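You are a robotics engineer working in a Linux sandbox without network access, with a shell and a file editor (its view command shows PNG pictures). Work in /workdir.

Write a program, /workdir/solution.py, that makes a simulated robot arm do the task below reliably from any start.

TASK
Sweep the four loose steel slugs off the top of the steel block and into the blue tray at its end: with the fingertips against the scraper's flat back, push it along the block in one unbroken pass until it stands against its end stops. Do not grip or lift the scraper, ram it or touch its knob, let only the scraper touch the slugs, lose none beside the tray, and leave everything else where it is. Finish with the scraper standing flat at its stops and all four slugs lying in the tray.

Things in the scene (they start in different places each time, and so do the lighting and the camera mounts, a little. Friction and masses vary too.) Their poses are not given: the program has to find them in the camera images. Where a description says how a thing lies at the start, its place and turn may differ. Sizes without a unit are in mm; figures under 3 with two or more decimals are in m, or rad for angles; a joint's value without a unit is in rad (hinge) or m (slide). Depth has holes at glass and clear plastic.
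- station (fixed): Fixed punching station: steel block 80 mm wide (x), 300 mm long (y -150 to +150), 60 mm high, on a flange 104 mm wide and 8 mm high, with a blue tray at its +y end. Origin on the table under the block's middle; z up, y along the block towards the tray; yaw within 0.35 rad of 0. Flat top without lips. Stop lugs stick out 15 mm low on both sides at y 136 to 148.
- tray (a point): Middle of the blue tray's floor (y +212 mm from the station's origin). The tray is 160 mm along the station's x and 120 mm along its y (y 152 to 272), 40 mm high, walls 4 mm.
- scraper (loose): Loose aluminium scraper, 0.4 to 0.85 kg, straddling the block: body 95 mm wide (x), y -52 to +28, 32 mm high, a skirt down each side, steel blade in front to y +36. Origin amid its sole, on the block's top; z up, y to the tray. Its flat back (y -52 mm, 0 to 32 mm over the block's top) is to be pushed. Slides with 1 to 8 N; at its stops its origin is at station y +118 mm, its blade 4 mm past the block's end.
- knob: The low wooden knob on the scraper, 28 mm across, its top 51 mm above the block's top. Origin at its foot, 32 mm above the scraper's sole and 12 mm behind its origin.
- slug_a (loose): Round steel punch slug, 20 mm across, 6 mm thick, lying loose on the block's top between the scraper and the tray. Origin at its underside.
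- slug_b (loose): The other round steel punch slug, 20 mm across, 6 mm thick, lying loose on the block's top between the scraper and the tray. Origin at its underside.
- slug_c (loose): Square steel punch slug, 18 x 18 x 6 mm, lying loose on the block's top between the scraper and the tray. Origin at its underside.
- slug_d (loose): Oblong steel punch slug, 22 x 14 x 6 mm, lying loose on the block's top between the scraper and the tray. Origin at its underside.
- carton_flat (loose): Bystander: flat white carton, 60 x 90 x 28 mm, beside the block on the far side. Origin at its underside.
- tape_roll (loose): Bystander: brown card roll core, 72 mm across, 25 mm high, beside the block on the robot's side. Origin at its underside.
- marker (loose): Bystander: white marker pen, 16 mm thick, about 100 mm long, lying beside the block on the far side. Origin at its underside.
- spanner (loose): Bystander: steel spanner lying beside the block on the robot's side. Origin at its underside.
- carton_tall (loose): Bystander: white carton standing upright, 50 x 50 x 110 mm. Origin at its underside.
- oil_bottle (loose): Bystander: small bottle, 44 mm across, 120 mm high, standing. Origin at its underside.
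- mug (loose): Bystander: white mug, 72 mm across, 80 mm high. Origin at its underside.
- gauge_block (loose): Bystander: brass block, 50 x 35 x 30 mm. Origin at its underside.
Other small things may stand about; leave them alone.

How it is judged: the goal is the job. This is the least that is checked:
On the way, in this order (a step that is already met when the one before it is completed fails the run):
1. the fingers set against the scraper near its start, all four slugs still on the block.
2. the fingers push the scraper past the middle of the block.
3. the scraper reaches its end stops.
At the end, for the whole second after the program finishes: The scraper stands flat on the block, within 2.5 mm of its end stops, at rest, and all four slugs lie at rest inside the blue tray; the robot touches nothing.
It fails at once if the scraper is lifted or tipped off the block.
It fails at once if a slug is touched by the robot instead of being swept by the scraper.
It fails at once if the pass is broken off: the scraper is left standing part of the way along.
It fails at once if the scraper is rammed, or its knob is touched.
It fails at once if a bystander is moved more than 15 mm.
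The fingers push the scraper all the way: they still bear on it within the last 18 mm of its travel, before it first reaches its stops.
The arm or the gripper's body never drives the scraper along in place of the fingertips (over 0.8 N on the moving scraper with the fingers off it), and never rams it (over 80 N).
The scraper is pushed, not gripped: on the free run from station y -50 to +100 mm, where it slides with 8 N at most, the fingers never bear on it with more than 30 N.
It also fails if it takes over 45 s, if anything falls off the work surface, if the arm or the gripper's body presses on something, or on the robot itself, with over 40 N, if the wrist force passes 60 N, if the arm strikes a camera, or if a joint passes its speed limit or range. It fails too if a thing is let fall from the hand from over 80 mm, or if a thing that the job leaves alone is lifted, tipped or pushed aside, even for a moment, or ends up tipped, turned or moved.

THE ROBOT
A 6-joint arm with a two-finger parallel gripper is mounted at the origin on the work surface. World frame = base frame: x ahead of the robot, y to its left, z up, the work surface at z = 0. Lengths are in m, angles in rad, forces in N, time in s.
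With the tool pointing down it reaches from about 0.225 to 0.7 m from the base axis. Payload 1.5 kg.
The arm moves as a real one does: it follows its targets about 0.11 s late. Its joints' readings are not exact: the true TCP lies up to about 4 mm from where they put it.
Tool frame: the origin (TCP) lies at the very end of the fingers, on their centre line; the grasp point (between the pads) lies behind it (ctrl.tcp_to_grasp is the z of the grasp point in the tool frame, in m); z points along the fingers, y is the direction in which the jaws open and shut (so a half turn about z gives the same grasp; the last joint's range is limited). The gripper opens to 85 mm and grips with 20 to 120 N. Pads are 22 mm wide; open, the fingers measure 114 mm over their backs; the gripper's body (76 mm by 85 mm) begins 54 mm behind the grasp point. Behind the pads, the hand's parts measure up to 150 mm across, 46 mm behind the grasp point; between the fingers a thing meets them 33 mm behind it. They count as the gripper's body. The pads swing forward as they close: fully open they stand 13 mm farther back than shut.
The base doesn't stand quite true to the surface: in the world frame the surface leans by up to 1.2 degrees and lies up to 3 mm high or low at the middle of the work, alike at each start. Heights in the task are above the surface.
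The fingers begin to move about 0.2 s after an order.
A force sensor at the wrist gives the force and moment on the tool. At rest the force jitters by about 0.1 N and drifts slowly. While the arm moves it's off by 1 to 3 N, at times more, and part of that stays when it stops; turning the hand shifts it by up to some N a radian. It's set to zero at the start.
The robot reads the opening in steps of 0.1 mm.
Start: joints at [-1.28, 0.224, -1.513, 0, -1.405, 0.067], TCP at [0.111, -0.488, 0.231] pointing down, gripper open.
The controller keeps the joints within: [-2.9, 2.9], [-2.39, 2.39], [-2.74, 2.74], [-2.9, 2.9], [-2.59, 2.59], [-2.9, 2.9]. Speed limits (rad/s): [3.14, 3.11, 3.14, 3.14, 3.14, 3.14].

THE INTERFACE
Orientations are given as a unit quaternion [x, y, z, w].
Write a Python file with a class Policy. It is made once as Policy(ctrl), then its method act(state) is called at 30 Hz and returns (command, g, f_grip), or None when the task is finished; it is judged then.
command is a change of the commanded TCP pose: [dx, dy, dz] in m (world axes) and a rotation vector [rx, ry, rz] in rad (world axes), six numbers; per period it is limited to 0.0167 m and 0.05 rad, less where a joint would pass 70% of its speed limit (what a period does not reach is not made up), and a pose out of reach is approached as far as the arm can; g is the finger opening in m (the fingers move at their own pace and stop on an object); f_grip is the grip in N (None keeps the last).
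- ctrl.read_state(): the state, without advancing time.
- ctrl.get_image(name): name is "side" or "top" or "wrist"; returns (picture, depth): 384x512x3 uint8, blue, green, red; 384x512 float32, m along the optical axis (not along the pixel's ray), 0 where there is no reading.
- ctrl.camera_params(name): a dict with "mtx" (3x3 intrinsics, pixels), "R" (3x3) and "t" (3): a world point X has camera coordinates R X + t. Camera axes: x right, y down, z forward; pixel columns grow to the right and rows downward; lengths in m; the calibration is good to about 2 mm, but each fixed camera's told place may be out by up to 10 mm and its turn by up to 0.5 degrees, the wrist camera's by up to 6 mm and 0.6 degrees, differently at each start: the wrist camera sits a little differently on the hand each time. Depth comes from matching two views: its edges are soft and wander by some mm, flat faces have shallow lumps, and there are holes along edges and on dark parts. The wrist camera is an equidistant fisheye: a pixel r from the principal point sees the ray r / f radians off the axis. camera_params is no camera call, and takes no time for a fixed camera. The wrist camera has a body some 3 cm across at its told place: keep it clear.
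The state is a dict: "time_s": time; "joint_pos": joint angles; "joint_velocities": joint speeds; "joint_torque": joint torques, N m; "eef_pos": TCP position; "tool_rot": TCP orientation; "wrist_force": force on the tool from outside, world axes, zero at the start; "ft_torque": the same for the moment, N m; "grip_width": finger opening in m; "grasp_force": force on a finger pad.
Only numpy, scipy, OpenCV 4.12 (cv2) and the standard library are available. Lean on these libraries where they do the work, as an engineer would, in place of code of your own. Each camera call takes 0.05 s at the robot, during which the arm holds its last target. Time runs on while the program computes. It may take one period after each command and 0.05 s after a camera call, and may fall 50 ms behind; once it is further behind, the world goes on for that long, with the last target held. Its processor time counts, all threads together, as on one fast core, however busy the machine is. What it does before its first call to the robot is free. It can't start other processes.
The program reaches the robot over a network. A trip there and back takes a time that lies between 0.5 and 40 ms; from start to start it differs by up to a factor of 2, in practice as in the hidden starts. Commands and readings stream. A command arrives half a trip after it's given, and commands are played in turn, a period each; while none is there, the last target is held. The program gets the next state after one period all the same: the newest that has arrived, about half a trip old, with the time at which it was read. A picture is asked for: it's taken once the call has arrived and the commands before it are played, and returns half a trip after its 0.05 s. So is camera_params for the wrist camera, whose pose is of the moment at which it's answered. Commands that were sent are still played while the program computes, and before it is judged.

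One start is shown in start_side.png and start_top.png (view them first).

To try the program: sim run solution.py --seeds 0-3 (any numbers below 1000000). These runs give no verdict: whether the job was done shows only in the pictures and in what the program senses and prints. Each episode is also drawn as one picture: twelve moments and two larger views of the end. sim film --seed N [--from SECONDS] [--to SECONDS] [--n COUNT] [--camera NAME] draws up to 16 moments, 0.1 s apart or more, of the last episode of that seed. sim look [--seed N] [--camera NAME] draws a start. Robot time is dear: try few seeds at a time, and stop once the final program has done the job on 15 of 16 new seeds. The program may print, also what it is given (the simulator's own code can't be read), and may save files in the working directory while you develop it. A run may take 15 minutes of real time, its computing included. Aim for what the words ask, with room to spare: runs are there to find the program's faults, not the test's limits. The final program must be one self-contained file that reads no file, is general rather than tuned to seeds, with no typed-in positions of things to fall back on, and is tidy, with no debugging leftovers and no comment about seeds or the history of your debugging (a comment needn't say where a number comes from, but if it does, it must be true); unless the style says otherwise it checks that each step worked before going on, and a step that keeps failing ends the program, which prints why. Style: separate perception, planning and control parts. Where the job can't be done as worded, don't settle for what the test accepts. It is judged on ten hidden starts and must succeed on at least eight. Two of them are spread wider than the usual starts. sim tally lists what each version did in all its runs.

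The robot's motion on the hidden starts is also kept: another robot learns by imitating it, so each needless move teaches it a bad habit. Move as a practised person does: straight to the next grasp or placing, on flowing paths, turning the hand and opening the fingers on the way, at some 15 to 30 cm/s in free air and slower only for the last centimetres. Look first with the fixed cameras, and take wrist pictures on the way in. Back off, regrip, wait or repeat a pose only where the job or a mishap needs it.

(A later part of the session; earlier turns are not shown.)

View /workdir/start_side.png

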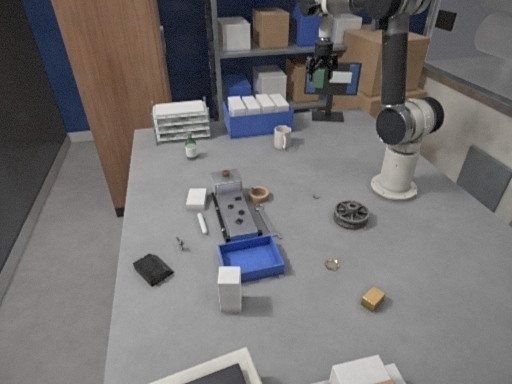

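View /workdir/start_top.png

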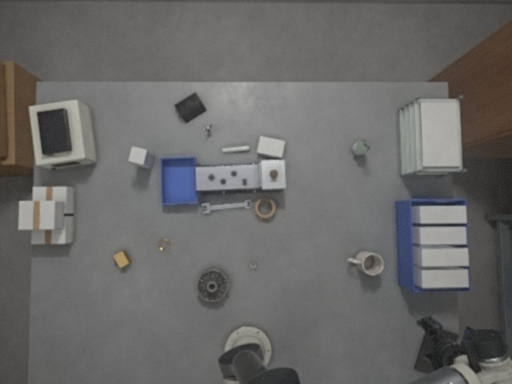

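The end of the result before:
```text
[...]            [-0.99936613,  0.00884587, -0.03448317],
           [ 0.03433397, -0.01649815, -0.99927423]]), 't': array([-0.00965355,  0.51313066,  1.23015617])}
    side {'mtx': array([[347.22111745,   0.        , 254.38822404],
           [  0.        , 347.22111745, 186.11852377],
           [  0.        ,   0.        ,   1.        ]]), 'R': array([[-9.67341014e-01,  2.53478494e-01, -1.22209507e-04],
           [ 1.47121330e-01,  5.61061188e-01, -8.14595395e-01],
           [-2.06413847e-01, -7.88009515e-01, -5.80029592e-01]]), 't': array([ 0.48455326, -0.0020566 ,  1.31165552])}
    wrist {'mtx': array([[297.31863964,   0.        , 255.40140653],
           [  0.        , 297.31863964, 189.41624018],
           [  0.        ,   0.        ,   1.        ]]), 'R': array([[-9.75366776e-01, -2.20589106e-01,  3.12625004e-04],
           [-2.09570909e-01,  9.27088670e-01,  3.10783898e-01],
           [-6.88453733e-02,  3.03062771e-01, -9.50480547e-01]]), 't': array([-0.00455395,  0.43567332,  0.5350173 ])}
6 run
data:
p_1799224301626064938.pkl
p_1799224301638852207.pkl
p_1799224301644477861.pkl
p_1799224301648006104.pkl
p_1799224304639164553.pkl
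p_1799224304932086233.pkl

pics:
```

```bash
cd /workdir; cat > v1.py <<'E'
import pickle,glob,cv2,numpy as np
rows=[]
for f in sorted(glob.glob('data/p_*')):
    d=pickle.load(open(f,'rb')); r=[]
    for n,(x,y) in (('top',(140,105)),('side',(155,150))):
        im,de=d[n]; P=d[n+'_p']; K=P['mtx']
        v,u=np.mgrid[:384,:512]
        X=(np.stack([(u-K[0,2])/K[0,0]*de,(v-K[1,2])/K[1,1]*de,de],-1)-P['t'])@P['R']
        z=cv2.applyColorMap(np.clip((X[...,2]+.02)/.14*255,0,255).astype(np.uint8),cv2.COLORMAP_TURBO); z[de==0]=0
        for a in (im,z): r.append(cv2.resize(a[y:y+140,x:x+180],None,fx=2.7,fy=2.7,interpolation=cv2.INTER_CUBIC))
    rows.append(np.hstack(r))
cv2.imwrite('a.png',np.vstack(rows[:3]));cv2.imwrite('b.png',np.vstack(rows[3:]))
cv2.imwrite('w.png',d['wrist'][0])
E
python3 v1.py
```

View /workdir/a.png

View /workdir/b.png

View /workdir/w.png

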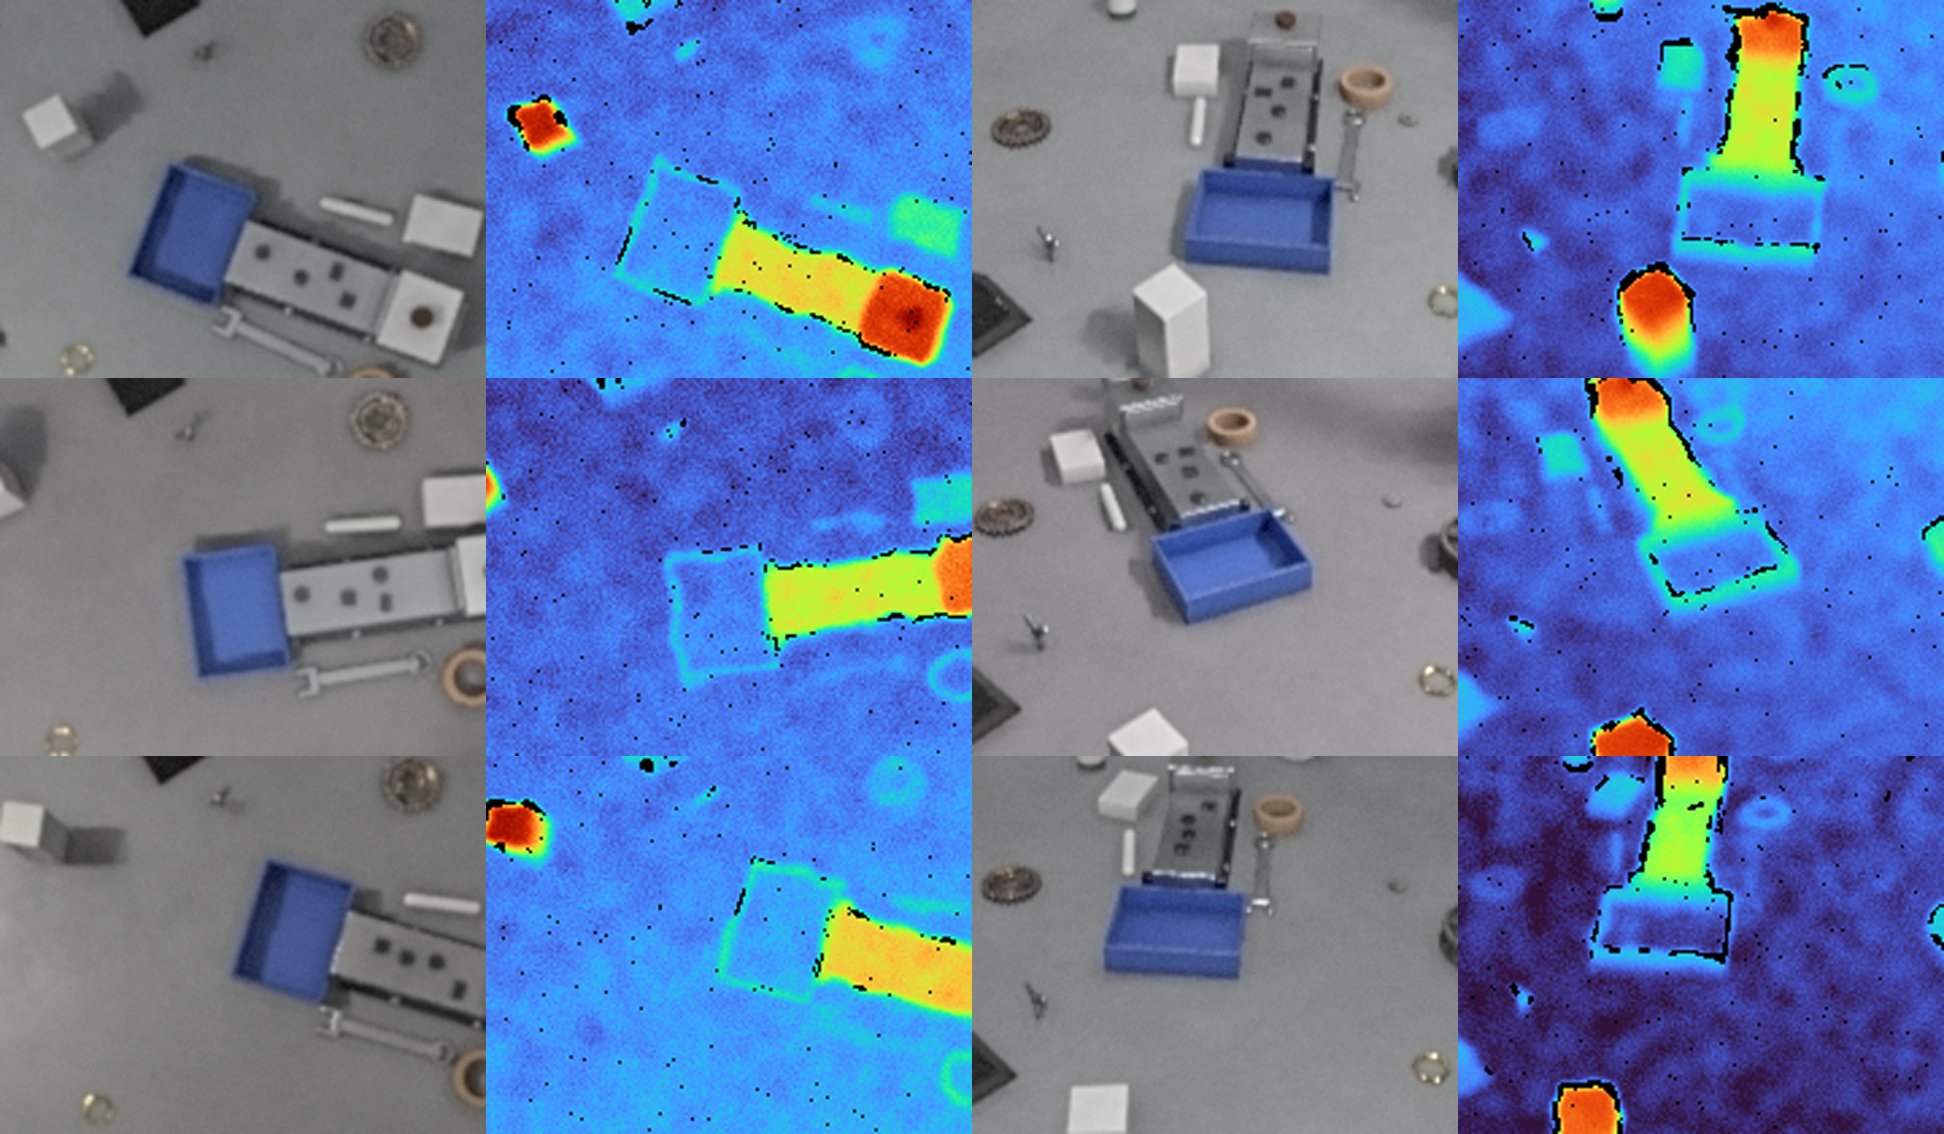

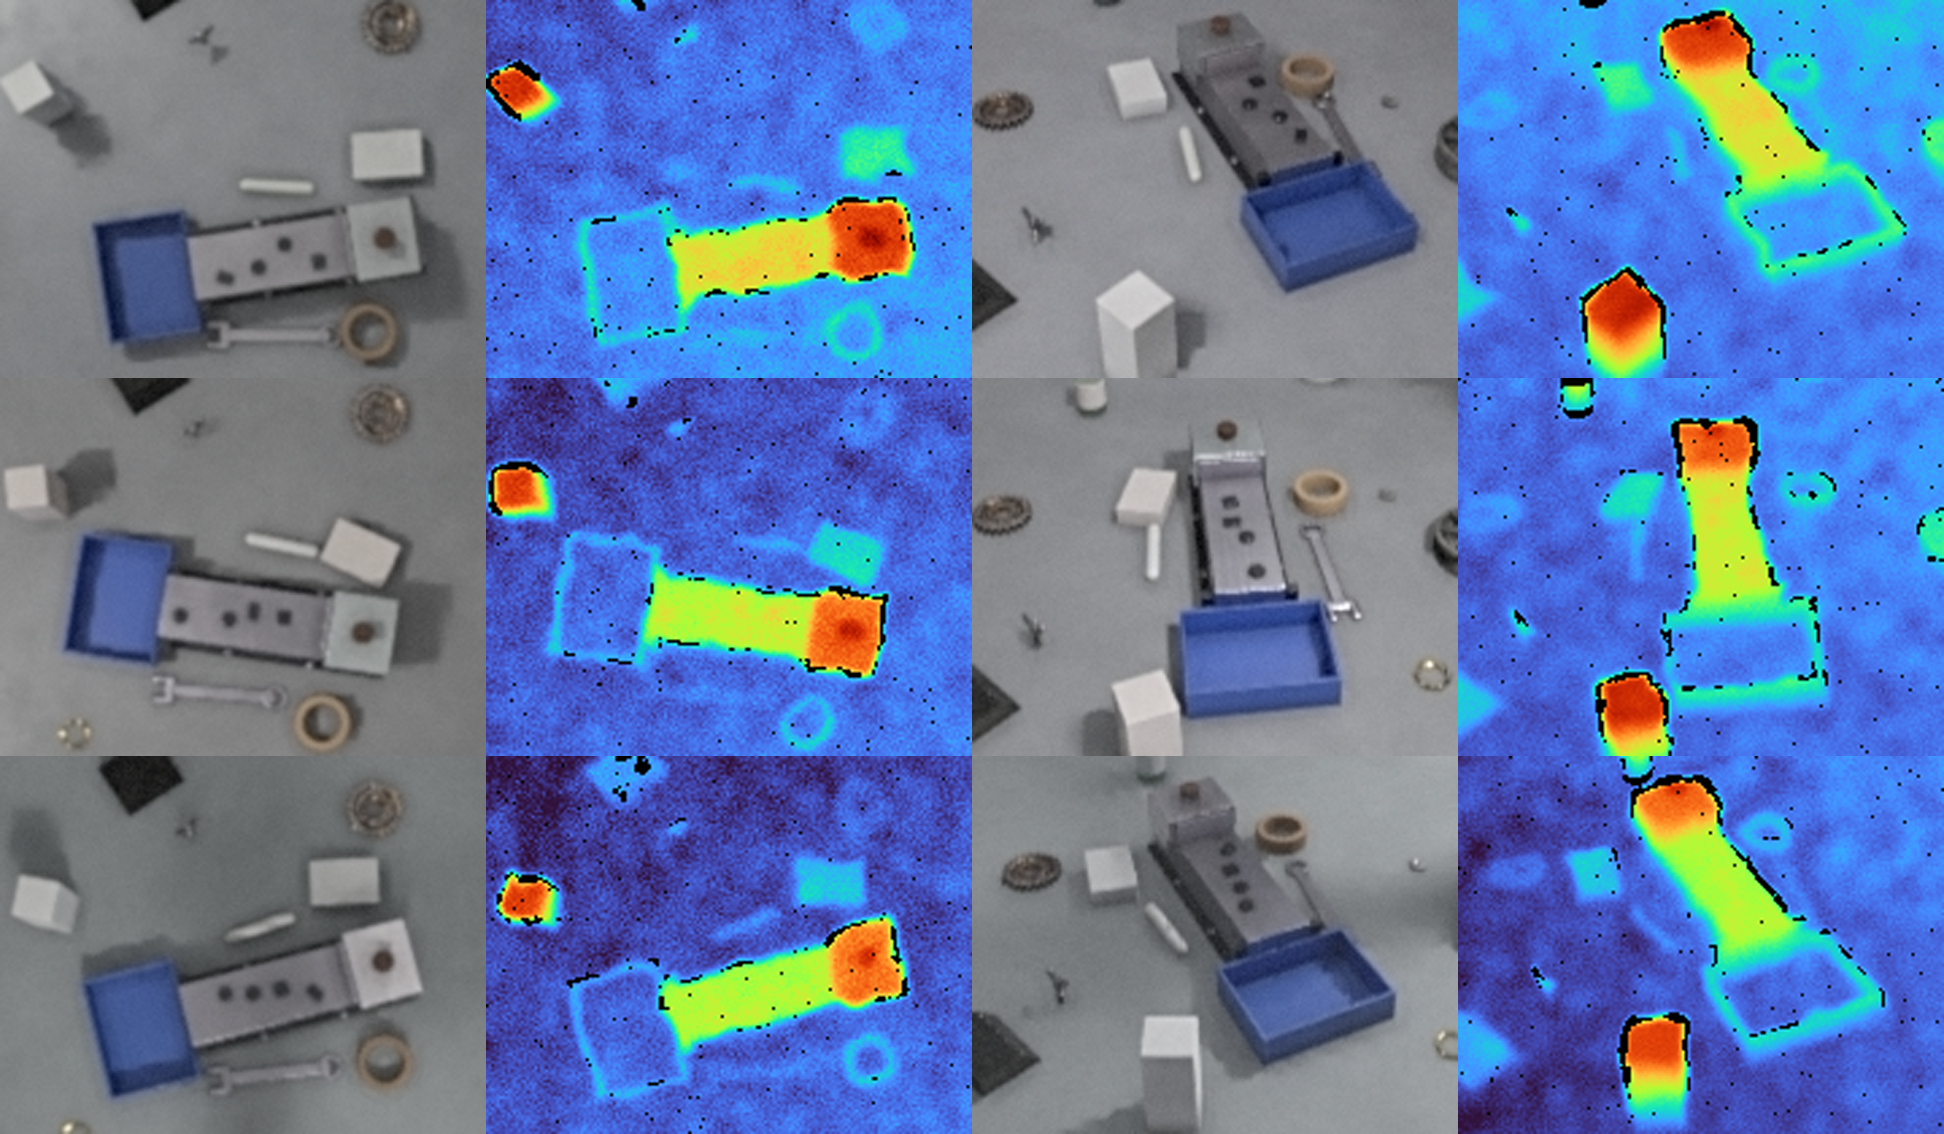

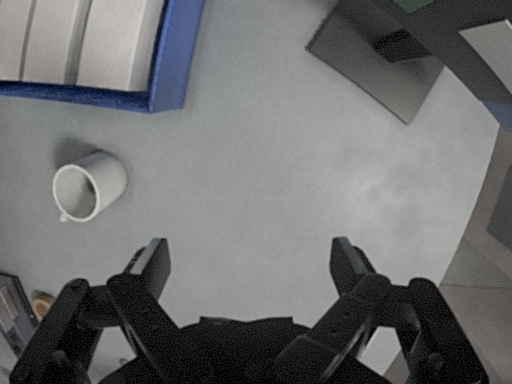

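```bash
cd /workdir; cat > v2.py <<'E'
import pickle,glob,cv2,numpy as np
from scipy.spatial.transform import Rotation as Ro
np.set_printoptions(precision=4,suppress=True)
rows=[]
for f in sorted(glob.glob('data/p_*')):
    d=pickle.load(open(f,'rb')); im,de=d['wrist']; P=d['wrist_p']; s=d['state']
    Rt=Ro.from_quat(s['tool_rot']).as_matrix()
    print('cam in tool',Rt.T@(-P['R'].T@P['t']-s['eef_pos']), (P['R']@Rt).ravel())
    z=cv2.applyColorMap(np.clip((de-.08)/.12*255,0,255).astype(np.uint8),cv2.COLORMAP_TURBO); z[de==0]=0
    g=(255*(im/255.)**.6).astype(np.uint8)
    rows.append(np.hstack([cv2.resize(a[220:310,110:400],None,fx=3,fy=3,interpolation=cv2.INTER_CUBIC) for a in (g,z)]))
    for n in ('top','side','wrist'):
        im,de=d[n]; P=d[n+'_p']; K=P['mtx']; v,u=np.mgrid[:384,:512]
        a=(u-K[0,2])/K[0,0];b=(v-K[1,2])/K[1,1]
        if n=='wrist':
            r=np.hypot(a,b); k=np.tan(r)/r; a*=k;b*=k
        X=(np.stack([a*de,b*de,de],-1)-P['t'])@P['R']
        m=(de>0)&(abs(X[...,2])<.03)
        if n!='wrist': m&=(abs(X[...,0]-.45)<.3)&(abs(X[...,1])<.4)
        p=X[m];A=np.c_[p[:,0]-.45,p[:,1],np.ones(len(p))];w=np.ones(len(p),bool)
        for t in (.015,.01,.006,.006):
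            c=np.linalg.lstsq(A[w],p[w,2],rcond=None)[0];w=abs(A@c-p[:,2])<t
        print('  ',n,c,(A@c-p[:,2])[w].std().round(4),'z under start',c@[.11-.45,-.49,1])
    im,de=d['top']; hsv=cv2.cvtColor(im,cv2.COLOR_BGR2HSV)
cv2.imwrite('a.png',np.vstack(rows))
E
python3 v2.py
```

View /workdir/a.png

```text
cam in tool [ 0.0804  0.0052 -0.1425] [-0.0014  1.     -0.0003 -0.9508 -0.0014 -0.3097 -0.3097 -0.0001  0.9508]
   top [-0.0204 -0.0107  0.0063] 0.0028 z under start 0.018456171147197026
   side [-0.0252 -0.0072 -0.0007] 0.0025 z under start 0.011424494831046845
   wrist [-0.015  -0.002   0.0105] 0.001 z under start 0.01658889383606763
cam in tool [ 0.0804  0.0052 -0.1425] [-0.0013  1.     -0.0003 -0.9509 -0.0014 -0.3096 -0.3096 -0.0001  0.9509]
   top [-0.0184 -0.0037 -0.0005] 0.0028 z under start 0.007515823999537539
   side [-0.0208 -0.0123 -0.0002] 0.0025 z under start 0.012954126556517826
   wrist [-0.0206 -0.0028  0.004 ] 0.0011 z under start 0.012371334774926659
cam in tool [ 0.0805  0.0052 -0.1425] [-0.0013  1.     -0.0003 -0.9509 -0.0014 -0.3096 -0.3096 -0.0001  0.9509]
   top [-0.0158 -0.0086  0.0101] 0.0027 z under start 0.019670856491585967
   side [-0.0114 -0.0071 -0.0119] 0.0025 z under start -0.004530344602351487
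   wrist [-0.0272 -0.0066 -0.0031] 0.001 z under start 0.00936651247767544
cam in tool [ 0.0804  0.0052 -0.1425] [-0.0014  1.     -0.0003 -0.9509 -0.0014 -0.3096 -0.3096 -0.0001  0.9509]
   top [-0.0207 -0.0153  0.005 ] 0.0028 z under start 0.019593968332227756
   side [-0.016  -0.0171  0.0065] 0.0027 z under start 0.020307654520281018
   wrist [-0.019  -0.0021  0.0066] 0.001 z under start 0.014102725208797
cam in tool [ 0.0805  0.0052 -0.1425] [-0.0014  1.     -0.0003 -0.9509 -0.0014 -0.3096 -0.3096 -0.0002  0.9509]
   top [-0.017  -0.0099 -0.0016] 0.0028 z under start 0.009044109986481677
   side [-0.0147 -0.0048  0.0011] 0.0027 z under start 0.008431316868776564
   wrist [-0.0238 -0.0062 -0.0052] 0.001 z under start 0.005920689537737024
cam in tool [ 0.0804  0.0052 -0.1425] [-0.0014  1.     -0.0004 -0.9509 -0.0014 -0.3096 -0.3096 -0.0001  0.9509]
   top [-0.0187 -0.0074 -0.0043] 0.0028 z under start 0.0056917587236629
   side [-0.0215 -0.0079 -0.0032] 0.0026 z under start 0.008017785838591314
   wrist [-0.0212 -0.0026 -0.0016] 0.001 z under start 0.006945674237177592
```

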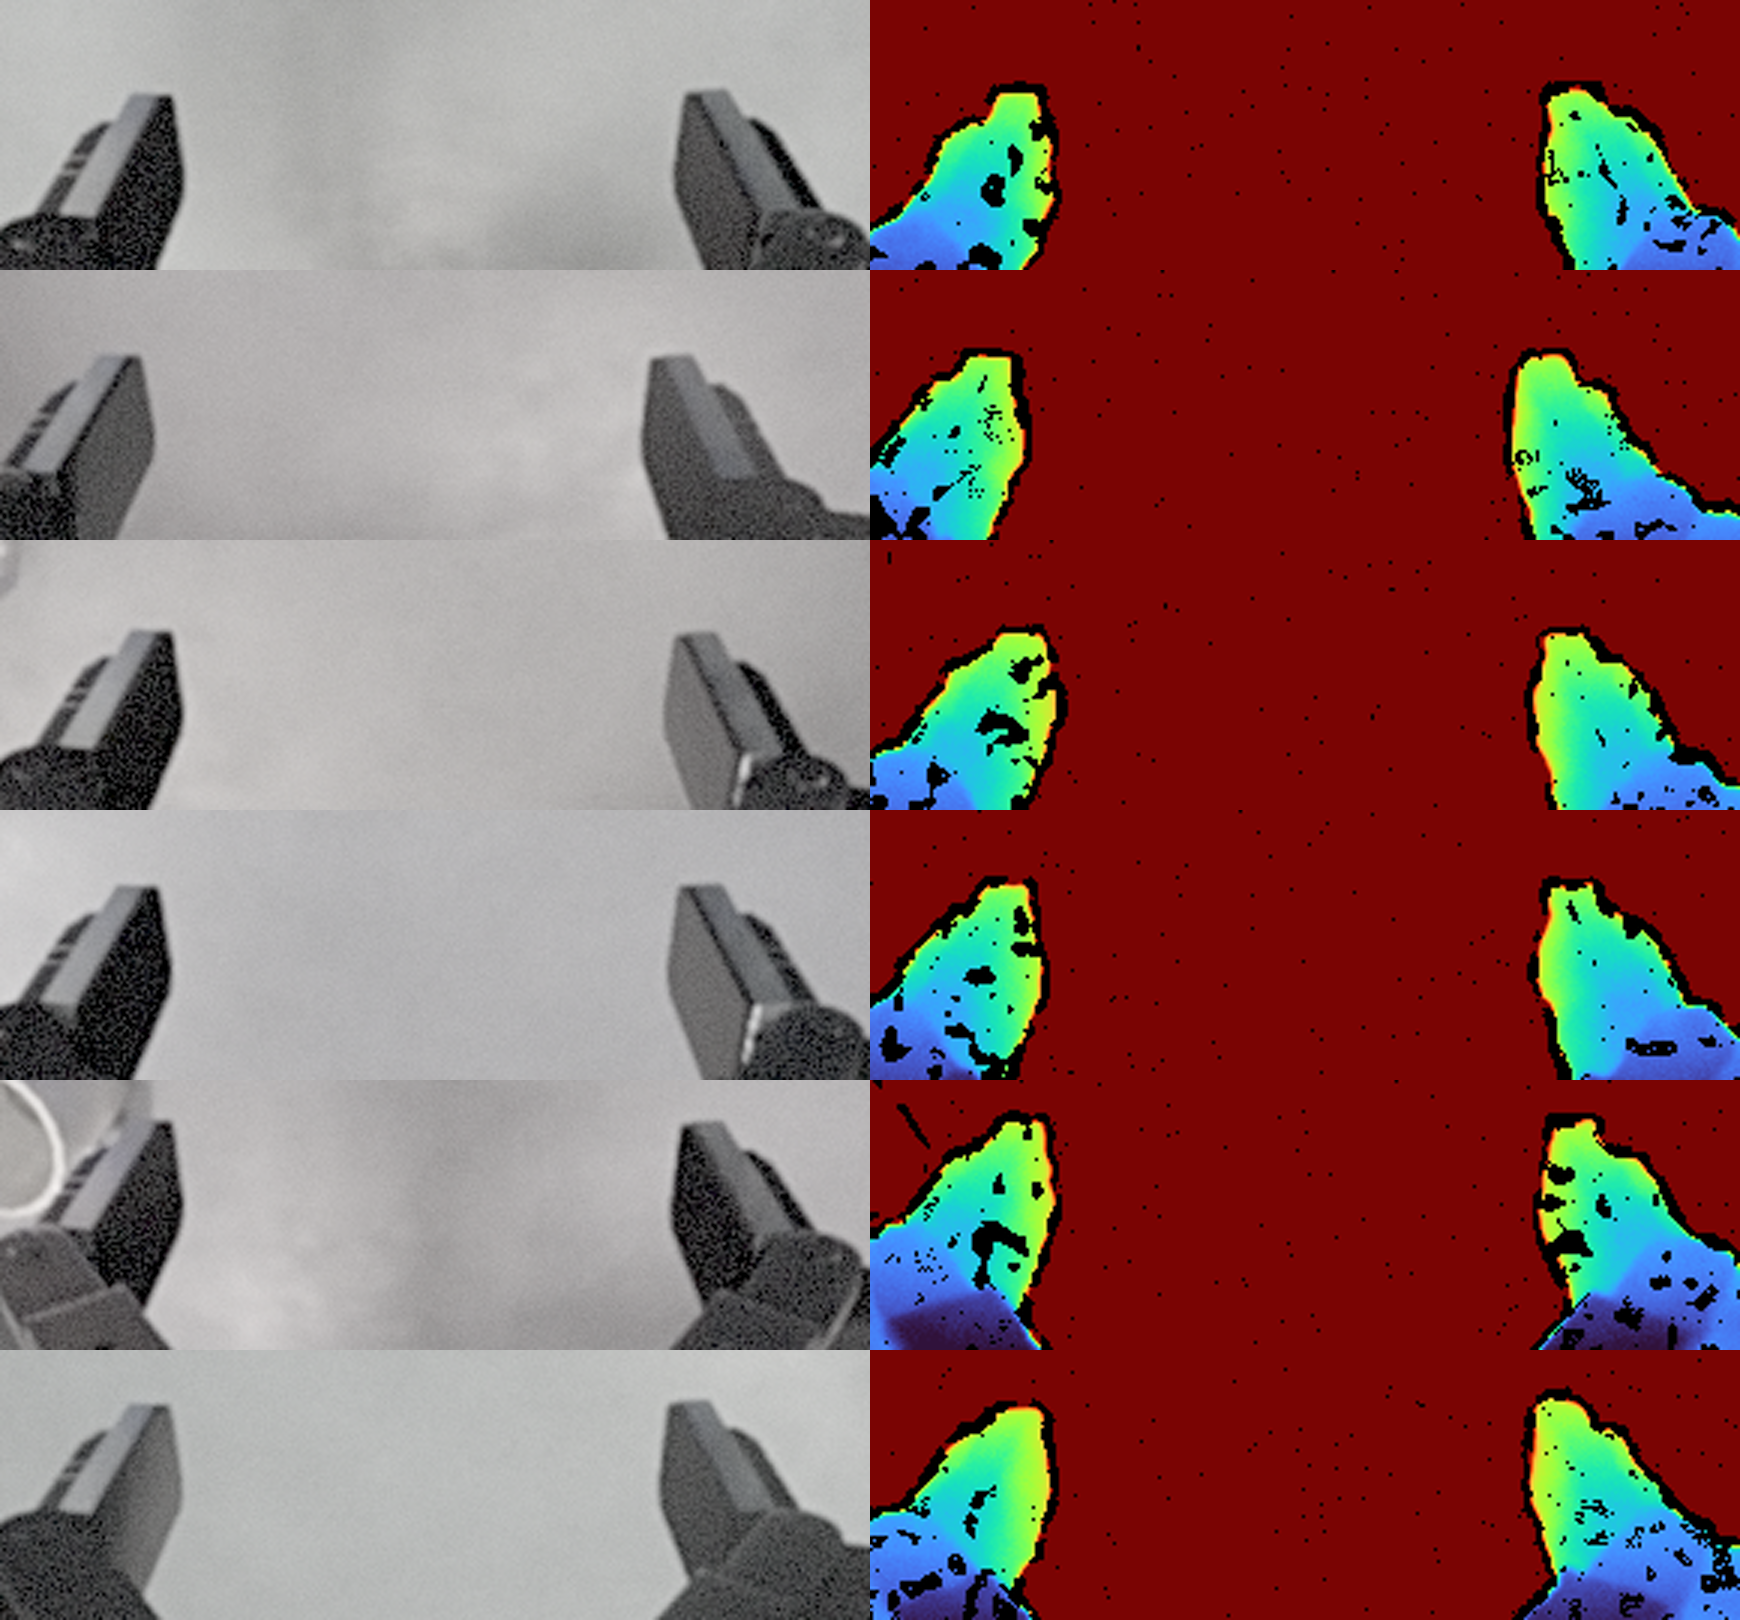

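```bash
cd /workdir; cat > part_perc.py <<'E'
"""Sweep the slugs off the steel block into the tray by pushing the scraper to its stops.

Perception finds the station with the top camera and the scraper's back with the
wrist camera. Planning lays one flowing path down behind the scraper and along the
block. Control follows it and ends the push by feel. Units: m, rad, s, N.
"""
from dataclasses import dataclass, replace

import cv2
import numpy as np
from scipy import ndimage
from scipy.interpolate import BPoly
from scipy.optimize import least_squares
from scipy.spatial.transform import Rotation

# Station and scraper, from the task's description.
BLOCK_HALF_WIDTH, BLOCK_HALF_LENGTH, BLOCK_TOP = 0.040, 0.150, 0.060
TRAY_HALF_WIDTH, TRAY_NEAR, TRAY_FAR, TRAY_RIM = 0.080, 0.152, 0.272, 0.040
SCRAPER_HALF_WIDTH, SCRAPER_BACK, SCRAPER_HEIGHT = 0.0475, -0.052, 0.032
KNOB_Y, KNOB_TOP = -0.012, 0.051
SCRAPER_Y_AT_STOPS = 0.118
SLUG_COUNT = 4

# Gripper.
PAD_HALF_WIDTH = 0.011
OPEN_PAD_SETBACK = 0.013


class StepFailed(Exception):
    """A step did not work; the message says why."""


def unit(vector):
    return vector / np.linalg.norm(vector)


# --------------------------------------------------------------------------
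# Perception
# --------------------------------------------------------------------------

@dataclass
class Frame:
    """A right-handed frame: its origin, and its axes as columns, in the world."""
    origin: np.ndarray
    axes: np.ndarray

    def to_world(self, points):
        return np.asarray(points) @ self.axes.T + self.origin

    def to_local(self, points):
        return (np.asarray(points) - self.origin) @ self.axes

    def placed(self, x, y, yaw):
        """The frame at (x, y) in this one's plane, turned by yaw."""
        turn = Rotation.from_rotvec([0, 0, yaw]).as_matrix()
        return Frame(self.to_world([x, y, 0]), self.axes @ turn)


@dataclass
class Camera:
    mtx: np.ndarray
    pose: Frame
    fisheye: bool

    @classmethod
    def from_params(cls, params, fisheye=False):
        axes = params["R"].T
        return cls(params["mtx"], Frame(-axes @ params["t"], axes), fisheye)

    def rays(self, pixels):
        """World directions through (column, row) pixels, scaled to unit depth."""
        xy = (np.asarray(pixels) - self.mtx[:2, 2]) / np.diag(self.mtx)[:2]
        if self.fisheye:
            angle = np.linalg.norm(xy, axis=-1, keepdims=True) + 1e-9
            xy = xy * np.tan(angle) / angle
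        return np.concatenate([xy, np.ones_like(xy[..., :1])], axis=-1) @ self.pose.axes.T

    def project(self, points):
        local = self.pose.to_local(points)
        xy = local[..., :2] / local[..., 2:]
        if self.fisheye:
            slope = np.linalg.norm(xy, axis=-1, keepdims=True) + 1e-9
            xy = xy * np.arctan(slope) / slope
        return xy * np.diag(self.mtx)[:2] + self.mtx[:2, 2]

    def cloud(self, depth, stride=1):
        """A world point for each stride-th pixel; NaN where there is no reading."""
        rows, columns = np.mgrid[:depth.shape[0]:stride, :depth.shape[1]:stride]
        depth = depth[::stride, ::stride]
        depth = np.where(depth > 0, depth, np.nan)[..., None]
        return self.pose.origin + self.rays(np.dstack([columns, rows])) * depth

    def on_plane(self, pixels, frame, height):
        """Where the pixels' rays meet the plane z = height, in the frame's coordinates."""
        eye, rays = frame.to_local(self.pose.origin), self.rays(pixels) @ frame.axes
        return eye + rays * (height - eye[2]) / rays[..., 2:]


@dataclass
class Scene:
    station: Frame
    scraper_y: float        # of the scraper's origin, in the station's frame
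    obstacles: np.ndarray   # world points on whatever else stands on the table


def fit_table(points):
    """The work surface's frame, fitted to the points within the arm's reach."""
    reach = np.hypot(points[:, 0], points[:, 1])
    points = points[(reach < 0.8) & (points[:, 0] > 0.1) & (np.abs(points[:, 2]) < 0.05)]
    if len(points) < 500:
        raise StepFailed("the top camera does not see the table")
    design = np.c_[points[:, :2], np.ones(len(points))]
    plane = np.array([0, 0, np.median(points[:, 2])])
    for tolerance in (0.02, 0.012, 0.008, 0.006):
        near = np.abs(design @ plane - points[:, 2]) < tolerance
        plane = np.linalg.lstsq(design[near], points[near, 2], rcond=None)[0]
    up = unit(np.array([-plane[0], -plane[1], 1]))
    left = unit(np.cross(up, [1, 0, 0]))
    return Frame(np.array([0, 0, plane[2]]), np.column_stack([np.cross(left, up), left, up]))


def blue_mask(picture):
    hsv = cv2.cvtColor(cv2.GaussianBlur(picture, (3, 3), 0), cv2.COLOR_BGR2HSV)
    return cv2.inRange(hsv, (100, 85, 25), (130, 255, 255))


def block_evidence(local):
    """The share of the block's top that the points (station frame) show at its height or over."""
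    inside = (np.abs(local[:, 0]) < 0.03) & (np.abs(local[:, 1]) < 0.13)
    heights = local[inside, 2]
    return np.mean((heights > 0.045) & (heights < 0.12)) if len(heights) > 200 else 0.0


def find_tray(picture, camera, table, points):
    """The tray's outline in the picture and the station's rough (x, y, yaw) on the table."""
    contours, _ = cv2.findContours(blue_mask(picture), cv2.RETR_EXTERNAL, cv2.CHAIN_APPROX_NONE)
    best, best_evidence = None, 0.7
    for contour in contours:
        if cv2.contourArea(contour) < 300:
            continue
        outline = contour[:, 0].astype(float)
        rim = camera.on_plane(outline, table, TRAY_RIM)[:, :2]
        centre, size, angle = cv2.minAreaRect(rim.astype(np.float32))
        if not np.allclose(sorted(size), [TRAY_FAR - TRAY_NEAR, 2 * TRAY_HALF_WIDTH], atol=0.03):
            continue
        yaw = np.radians((angle + 45) % 90 - 45)
        x, y = centre - (TRAY_NEAR + TRAY_FAR) / 2 * np.array([-np.sin(yaw), np.cos(yaw)])
        evidence = block_evidence(table.placed(x, y, yaw).to_local(points))
        if evidence > best_evidence:
            best, best_evidence = (outline, np.array([x, y, yaw])), evidence
    if best is None:
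        raise StepFailed("no blue tray with a block at its end is in view")
    return best


def find_knob(picture, camera, station, cloud):
    """The world position of the knob's top: the brown spot over the block's far half."""
    local = station.to_local(cloud)
    raised = ((np.abs(local[..., 0]) < 0.06) & (np.abs(local[..., 1]) < 0.2)
              & (local[..., 2] > BLOCK_TOP + 0.7 * SCRAPER_HEIGHT) & (local[..., 2] < 0.14))
    raised = cv2.morphologyEx(raised.astype(np.uint8), cv2.MORPH_CLOSE, np.ones((7, 7))) > 0
    if raised.sum() < 200:
        raise StepFailed("no scraper stands on the block")
    blue, _, red = cv2.split(cv2.GaussianBlur(picture.astype(np.float32), (0, 0), 1.0))
    warmth = (red - blue) / (red + blue + 10)
    warmth = np.where(raised, warmth - np.median(warmth[raised]), 0)
    labels, _ = ndimage.label(warmth > 0.5 * warmth.max())
    spot = labels == labels.flat[warmth.argmax()]
    if warmth.max() < 0.06 or not 15 < spot.sum() < 200:
        raise StepFailed("the scraper's knob is not in view")
    row, column = ndimage.center_of_mass(warmth * spot)
    return station.to_world(camera.on_plane([column, row], station, BLOCK_TOP + KNOB_TOP - 0.004))


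def fit_station(outline, knob, camera, table, rough):
    """The frame that lays the tray on its outline and the knob on the block's centre line."""
    corners = np.array([[x, y, z] for x in (-TRAY_HALF_WIDTH, TRAY_HALF_WIDTH)
                        for y in (TRAY_NEAR, TRAY_FAR) for z in (0, TRAY_RIM)])
    rim = camera.on_plane(outline, table.placed(*rough), TRAY_RIM)
    beside_block = (np.abs(rim[:, 0]) < BLOCK_HALF_WIDTH + 0.015) & (rim[:, 1] < TRAY_NEAR + 0.03)
    outline = outline[~beside_block]

    def residuals(params):
        station, halo = table.placed(*params[:3]), params[3]
        pixels = camera.project(station.to_world(corners))
        hull = pixels[cv2.convexHull(pixels.astype(np.float32), returnPoints=False)[:, 0]]
        edges = np.roll(hull, -1, axis=0) - hull
        normals = edges[:, ::-1] * [1, -1] / np.linalg.norm(edges, axis=1, keepdims=True)
        outside = (outline @ normals.T - np.sum(hull * normals, axis=1)).max(axis=1)
        return np.r_[outside - halo, np.full(20, station.to_local(knob)[0] / 0.003)]

    fit = least_squares(residuals, np.r_[rough, 0], loss="soft_l1", f_scale=0.7,
                        x_scale=[0.003, 0.003, 0.01, 1], max_nfev=20)
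    station = table.placed(*fit.x[:3])
    if np.median(np.abs(fit.fun)) > 1.5 or abs(station.to_local(knob)[0]) > 0.008:
        raise StepFailed("the tray and the scraper do not fit the station's shape")
    return station


def survey(picture, depth, camera):
    """The scene as the top camera shows it."""
    cloud = camera.cloud(depth)
    points = cloud[::2, ::2].reshape(-1, 3)
    points = points[np.isfinite(points[:, 2])]
    table = fit_table(points[::3])
    outline, rough = find_tray(picture, camera, table, points)
    knob = find_knob(picture, camera, table.placed(*rough), cloud)
    station = fit_station(outline, knob, camera, table, rough)
    x, y, z = station.to_local(points).T
    on_station = (np.abs(x) < 0.065) & (y > station.to_local(knob)[1] - 0.06) & (y < TRAY_FAR)
    obstacles = points[(z > 0.03) & (z < 0.2) & ~on_station]
    return Scene(station, station.to_local(knob)[1] - KNOB_Y, obstacles)


def find_pad_corner(picture, depth, expected, inward):
    """The pixel of a pad's inner tip corner, sought round the expected one; None if unclear."""
    half, zoom = 28, 4
    column, row = np.round(expected).astype(int) - half
    window = np.s_[row:row + 2 * half, column:column + 2 * half]
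    grey = cv2.cvtColor(picture[window], cv2.COLOR_BGR2GRAY)
    near = ((depth[window] > 0) & (depth[window] < 0.2)).astype(np.uint8)
    near = cv2.dilate(near, np.ones((9, 9), np.uint8))
    if near.all() or not near.any():
        return None
    background = np.median(grey[near == 0])
    grey, near = (cv2.resize(image, None, fx=zoom, fy=zoom) for image in (grey, near))
    labels, count = ndimage.label((grey < 0.7 * background) & (near > 0))
    if count == 0:
        return None
    rows, columns = np.nonzero(labels == 1 + np.bincount(labels.ravel())[1:].argmax())
    tip = np.argmax(inward * columns - rows)
    return (np.array([columns[tip], rows[tip]]) + 0.5) / zoom - 0.5 + [column, row]


def calibrate_wrist(picture, depth, camera, tool, opening):
    """The wrist camera in the tool's frame, its place corrected by the open fingertips it sees."""
    told = replace(camera, pose=Frame(tool.to_local(camera.pose.origin),
                                      tool.axes.T @ camera.pose.axes))
    corners = np.array([[PAD_HALF_WIDTH, side * opening / 2, -OPEN_PAD_SETBACK] for side in (-1, 1)])
    expected = told.project(corners)
    seen = [find_pad_corner(picture, depth, pixel, np.sign(expected[:, 0].mean() - pixel[0]))
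            for pixel in expected]
    if all(pixel is not None for pixel in seen):
        fit = least_squares(lambda shift: (told.project(corners - shift) - seen).ravel(), np.zeros(3))
        if np.linalg.norm(fit.x) < 0.012 and np.abs(fit.fun).max() < 2:
            return replace(told, pose=Frame(told.pose.origin + fit.x, told.pose.axes))
    print("The fingertips are unclear in the wrist picture; using the camera's told place.")
    return told
E
cat > v3.py <<'E'
from part_perc import *
import pickle,glob,time
np.set_printoptions(precision=4,suppress=True)
rows=[]
for f in sorted(glob.glob('data/p_*')):
    d=pickle.load(open(f,'rb')); s=d['state']
    cam=Camera.from_params(d['top_p'])
    for k in ('top2','top'):
        t=time.process_time();sc=survey(*d[k],cam);t=time.process_time()-t
        print(sc.station.origin,sc.station.axes[:,1],round(sc.scraper_y,4),len(sc.obstacles),round(t,3))
    tool=Frame(s['eef_pos'],Rotation.from_quat(s['tool_rot']).as_matrix())
    wc=Camera.from_params(d['wrist_p'],True)
    c=calibrate_wrist(*d['wrist'],wc,tool,s['grip_width'])
    sh=c.pose.origin-tool.to_local(wc.pose.origin)
    w=replace(c,pose=Frame(tool.to_world(c.pose.origin),tool.axes@c.pose.axes))
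    p=w.cloud(d['wrist'][1])[150:260,200:320].reshape(-1,3)
    print('   shift',sh,'table',np.nanmedian(p,0))
    im=cv2.resize(d['top'][0],None,fx=5,fy=5,interpolation=cv2.INTER_CUBIC)
    def poly(x,y0,y1,z):
        p=cam.project(sc.station.to_world([[-x,y0,z],[x,y0,z],[x,y1,z],[-x,y1,z]]))
        cv2.polylines(im,[np.round((p+.5)*5-.5).astype(np.int32)],True,(0,255,0),1)
    poly(.08,.152,.272,.04);poly(.04,-.15,.15,.06);poly(.0475,sc.scraper_y-.052,sc.scraper_y+.028,.092)
    u,v=(cam.project(sc.station.to_world([0,.05,.05]))*5).astype(int)
    rows.append(im[v-200:v+200,u-400:u+400])
cv2.imwrite('a.png',np.vstack([np.hstack(rows[i:i+2]) for i in (0,2,4)]))
E
python3 v3.py
```

View /workdir/a.png

```text
[ 0.4607 -0.059   0.0066] [ 0.3455  0.9383 -0.0167] -0.0809 4157 0.034
[ 0.4608 -0.0591  0.0066] [ 0.345   0.9385 -0.0168] -0.0805 4135 0.024
   shift [ 0.003  -0.0036  0.0049] table [ 0.0923 -0.4369  0.0119]
[ 0.5629 -0.133  -0.0019] [-0.1476  0.989  -0.0005] -0.0939 4231 0.029
[ 0.5627 -0.133  -0.0023] [-0.1472  0.9891 -0.0003] -0.0942 4227 0.023
   shift [0.0028 0.0023 0.0034] table [ 0.0861 -0.4363  0.0092]
[ 0.5406 -0.1669  0.0101] [ 0.285   0.9584 -0.0125] -0.0843 4321 0.025
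[ 0.5405 -0.1668  0.01  ] [ 0.2858  0.9582 -0.0126] -0.0844 4289 0.021
   shift [ 0.0045 -0.0027  0.0022] table [ 0.0911 -0.4358  0.0073]
[ 0.4869 -0.0172  0.0045] [-0.1747  0.9845 -0.0123] -0.0849 4014 0.024
[ 0.4871 -0.0174  0.0044] [-0.1756  0.9844 -0.0126] -0.0849 4015 0.021
   shift [-0.0006 -0.0019  0.0056] table [ 0.0897 -0.4327  0.0087]
[ 0.5109  0.0193 -0.0031] [ 0.1629  0.9866 -0.0129] -0.0946 3960 0.024
[ 0.5108  0.0194 -0.0029] [ 0.163   0.9865 -0.0129] -0.0941 3946 0.02
   shift [-0.0039 -0.0034 -0.    ] table [ 0.0895 -0.4261  0.0061]
[ 0.5483 -0.0058 -0.0063] [-0.2194  0.9756 -0.0037] -0.0951 3986 0.025
[ 0.5483 -0.0057 -0.0062] [-0.2191  0.9757 -0.0039] -0.0951 4001 0.021
   shift [-0.0009 -0.0019 -0.0016] table [ 0.0889 -0.4297  0.0089]
```

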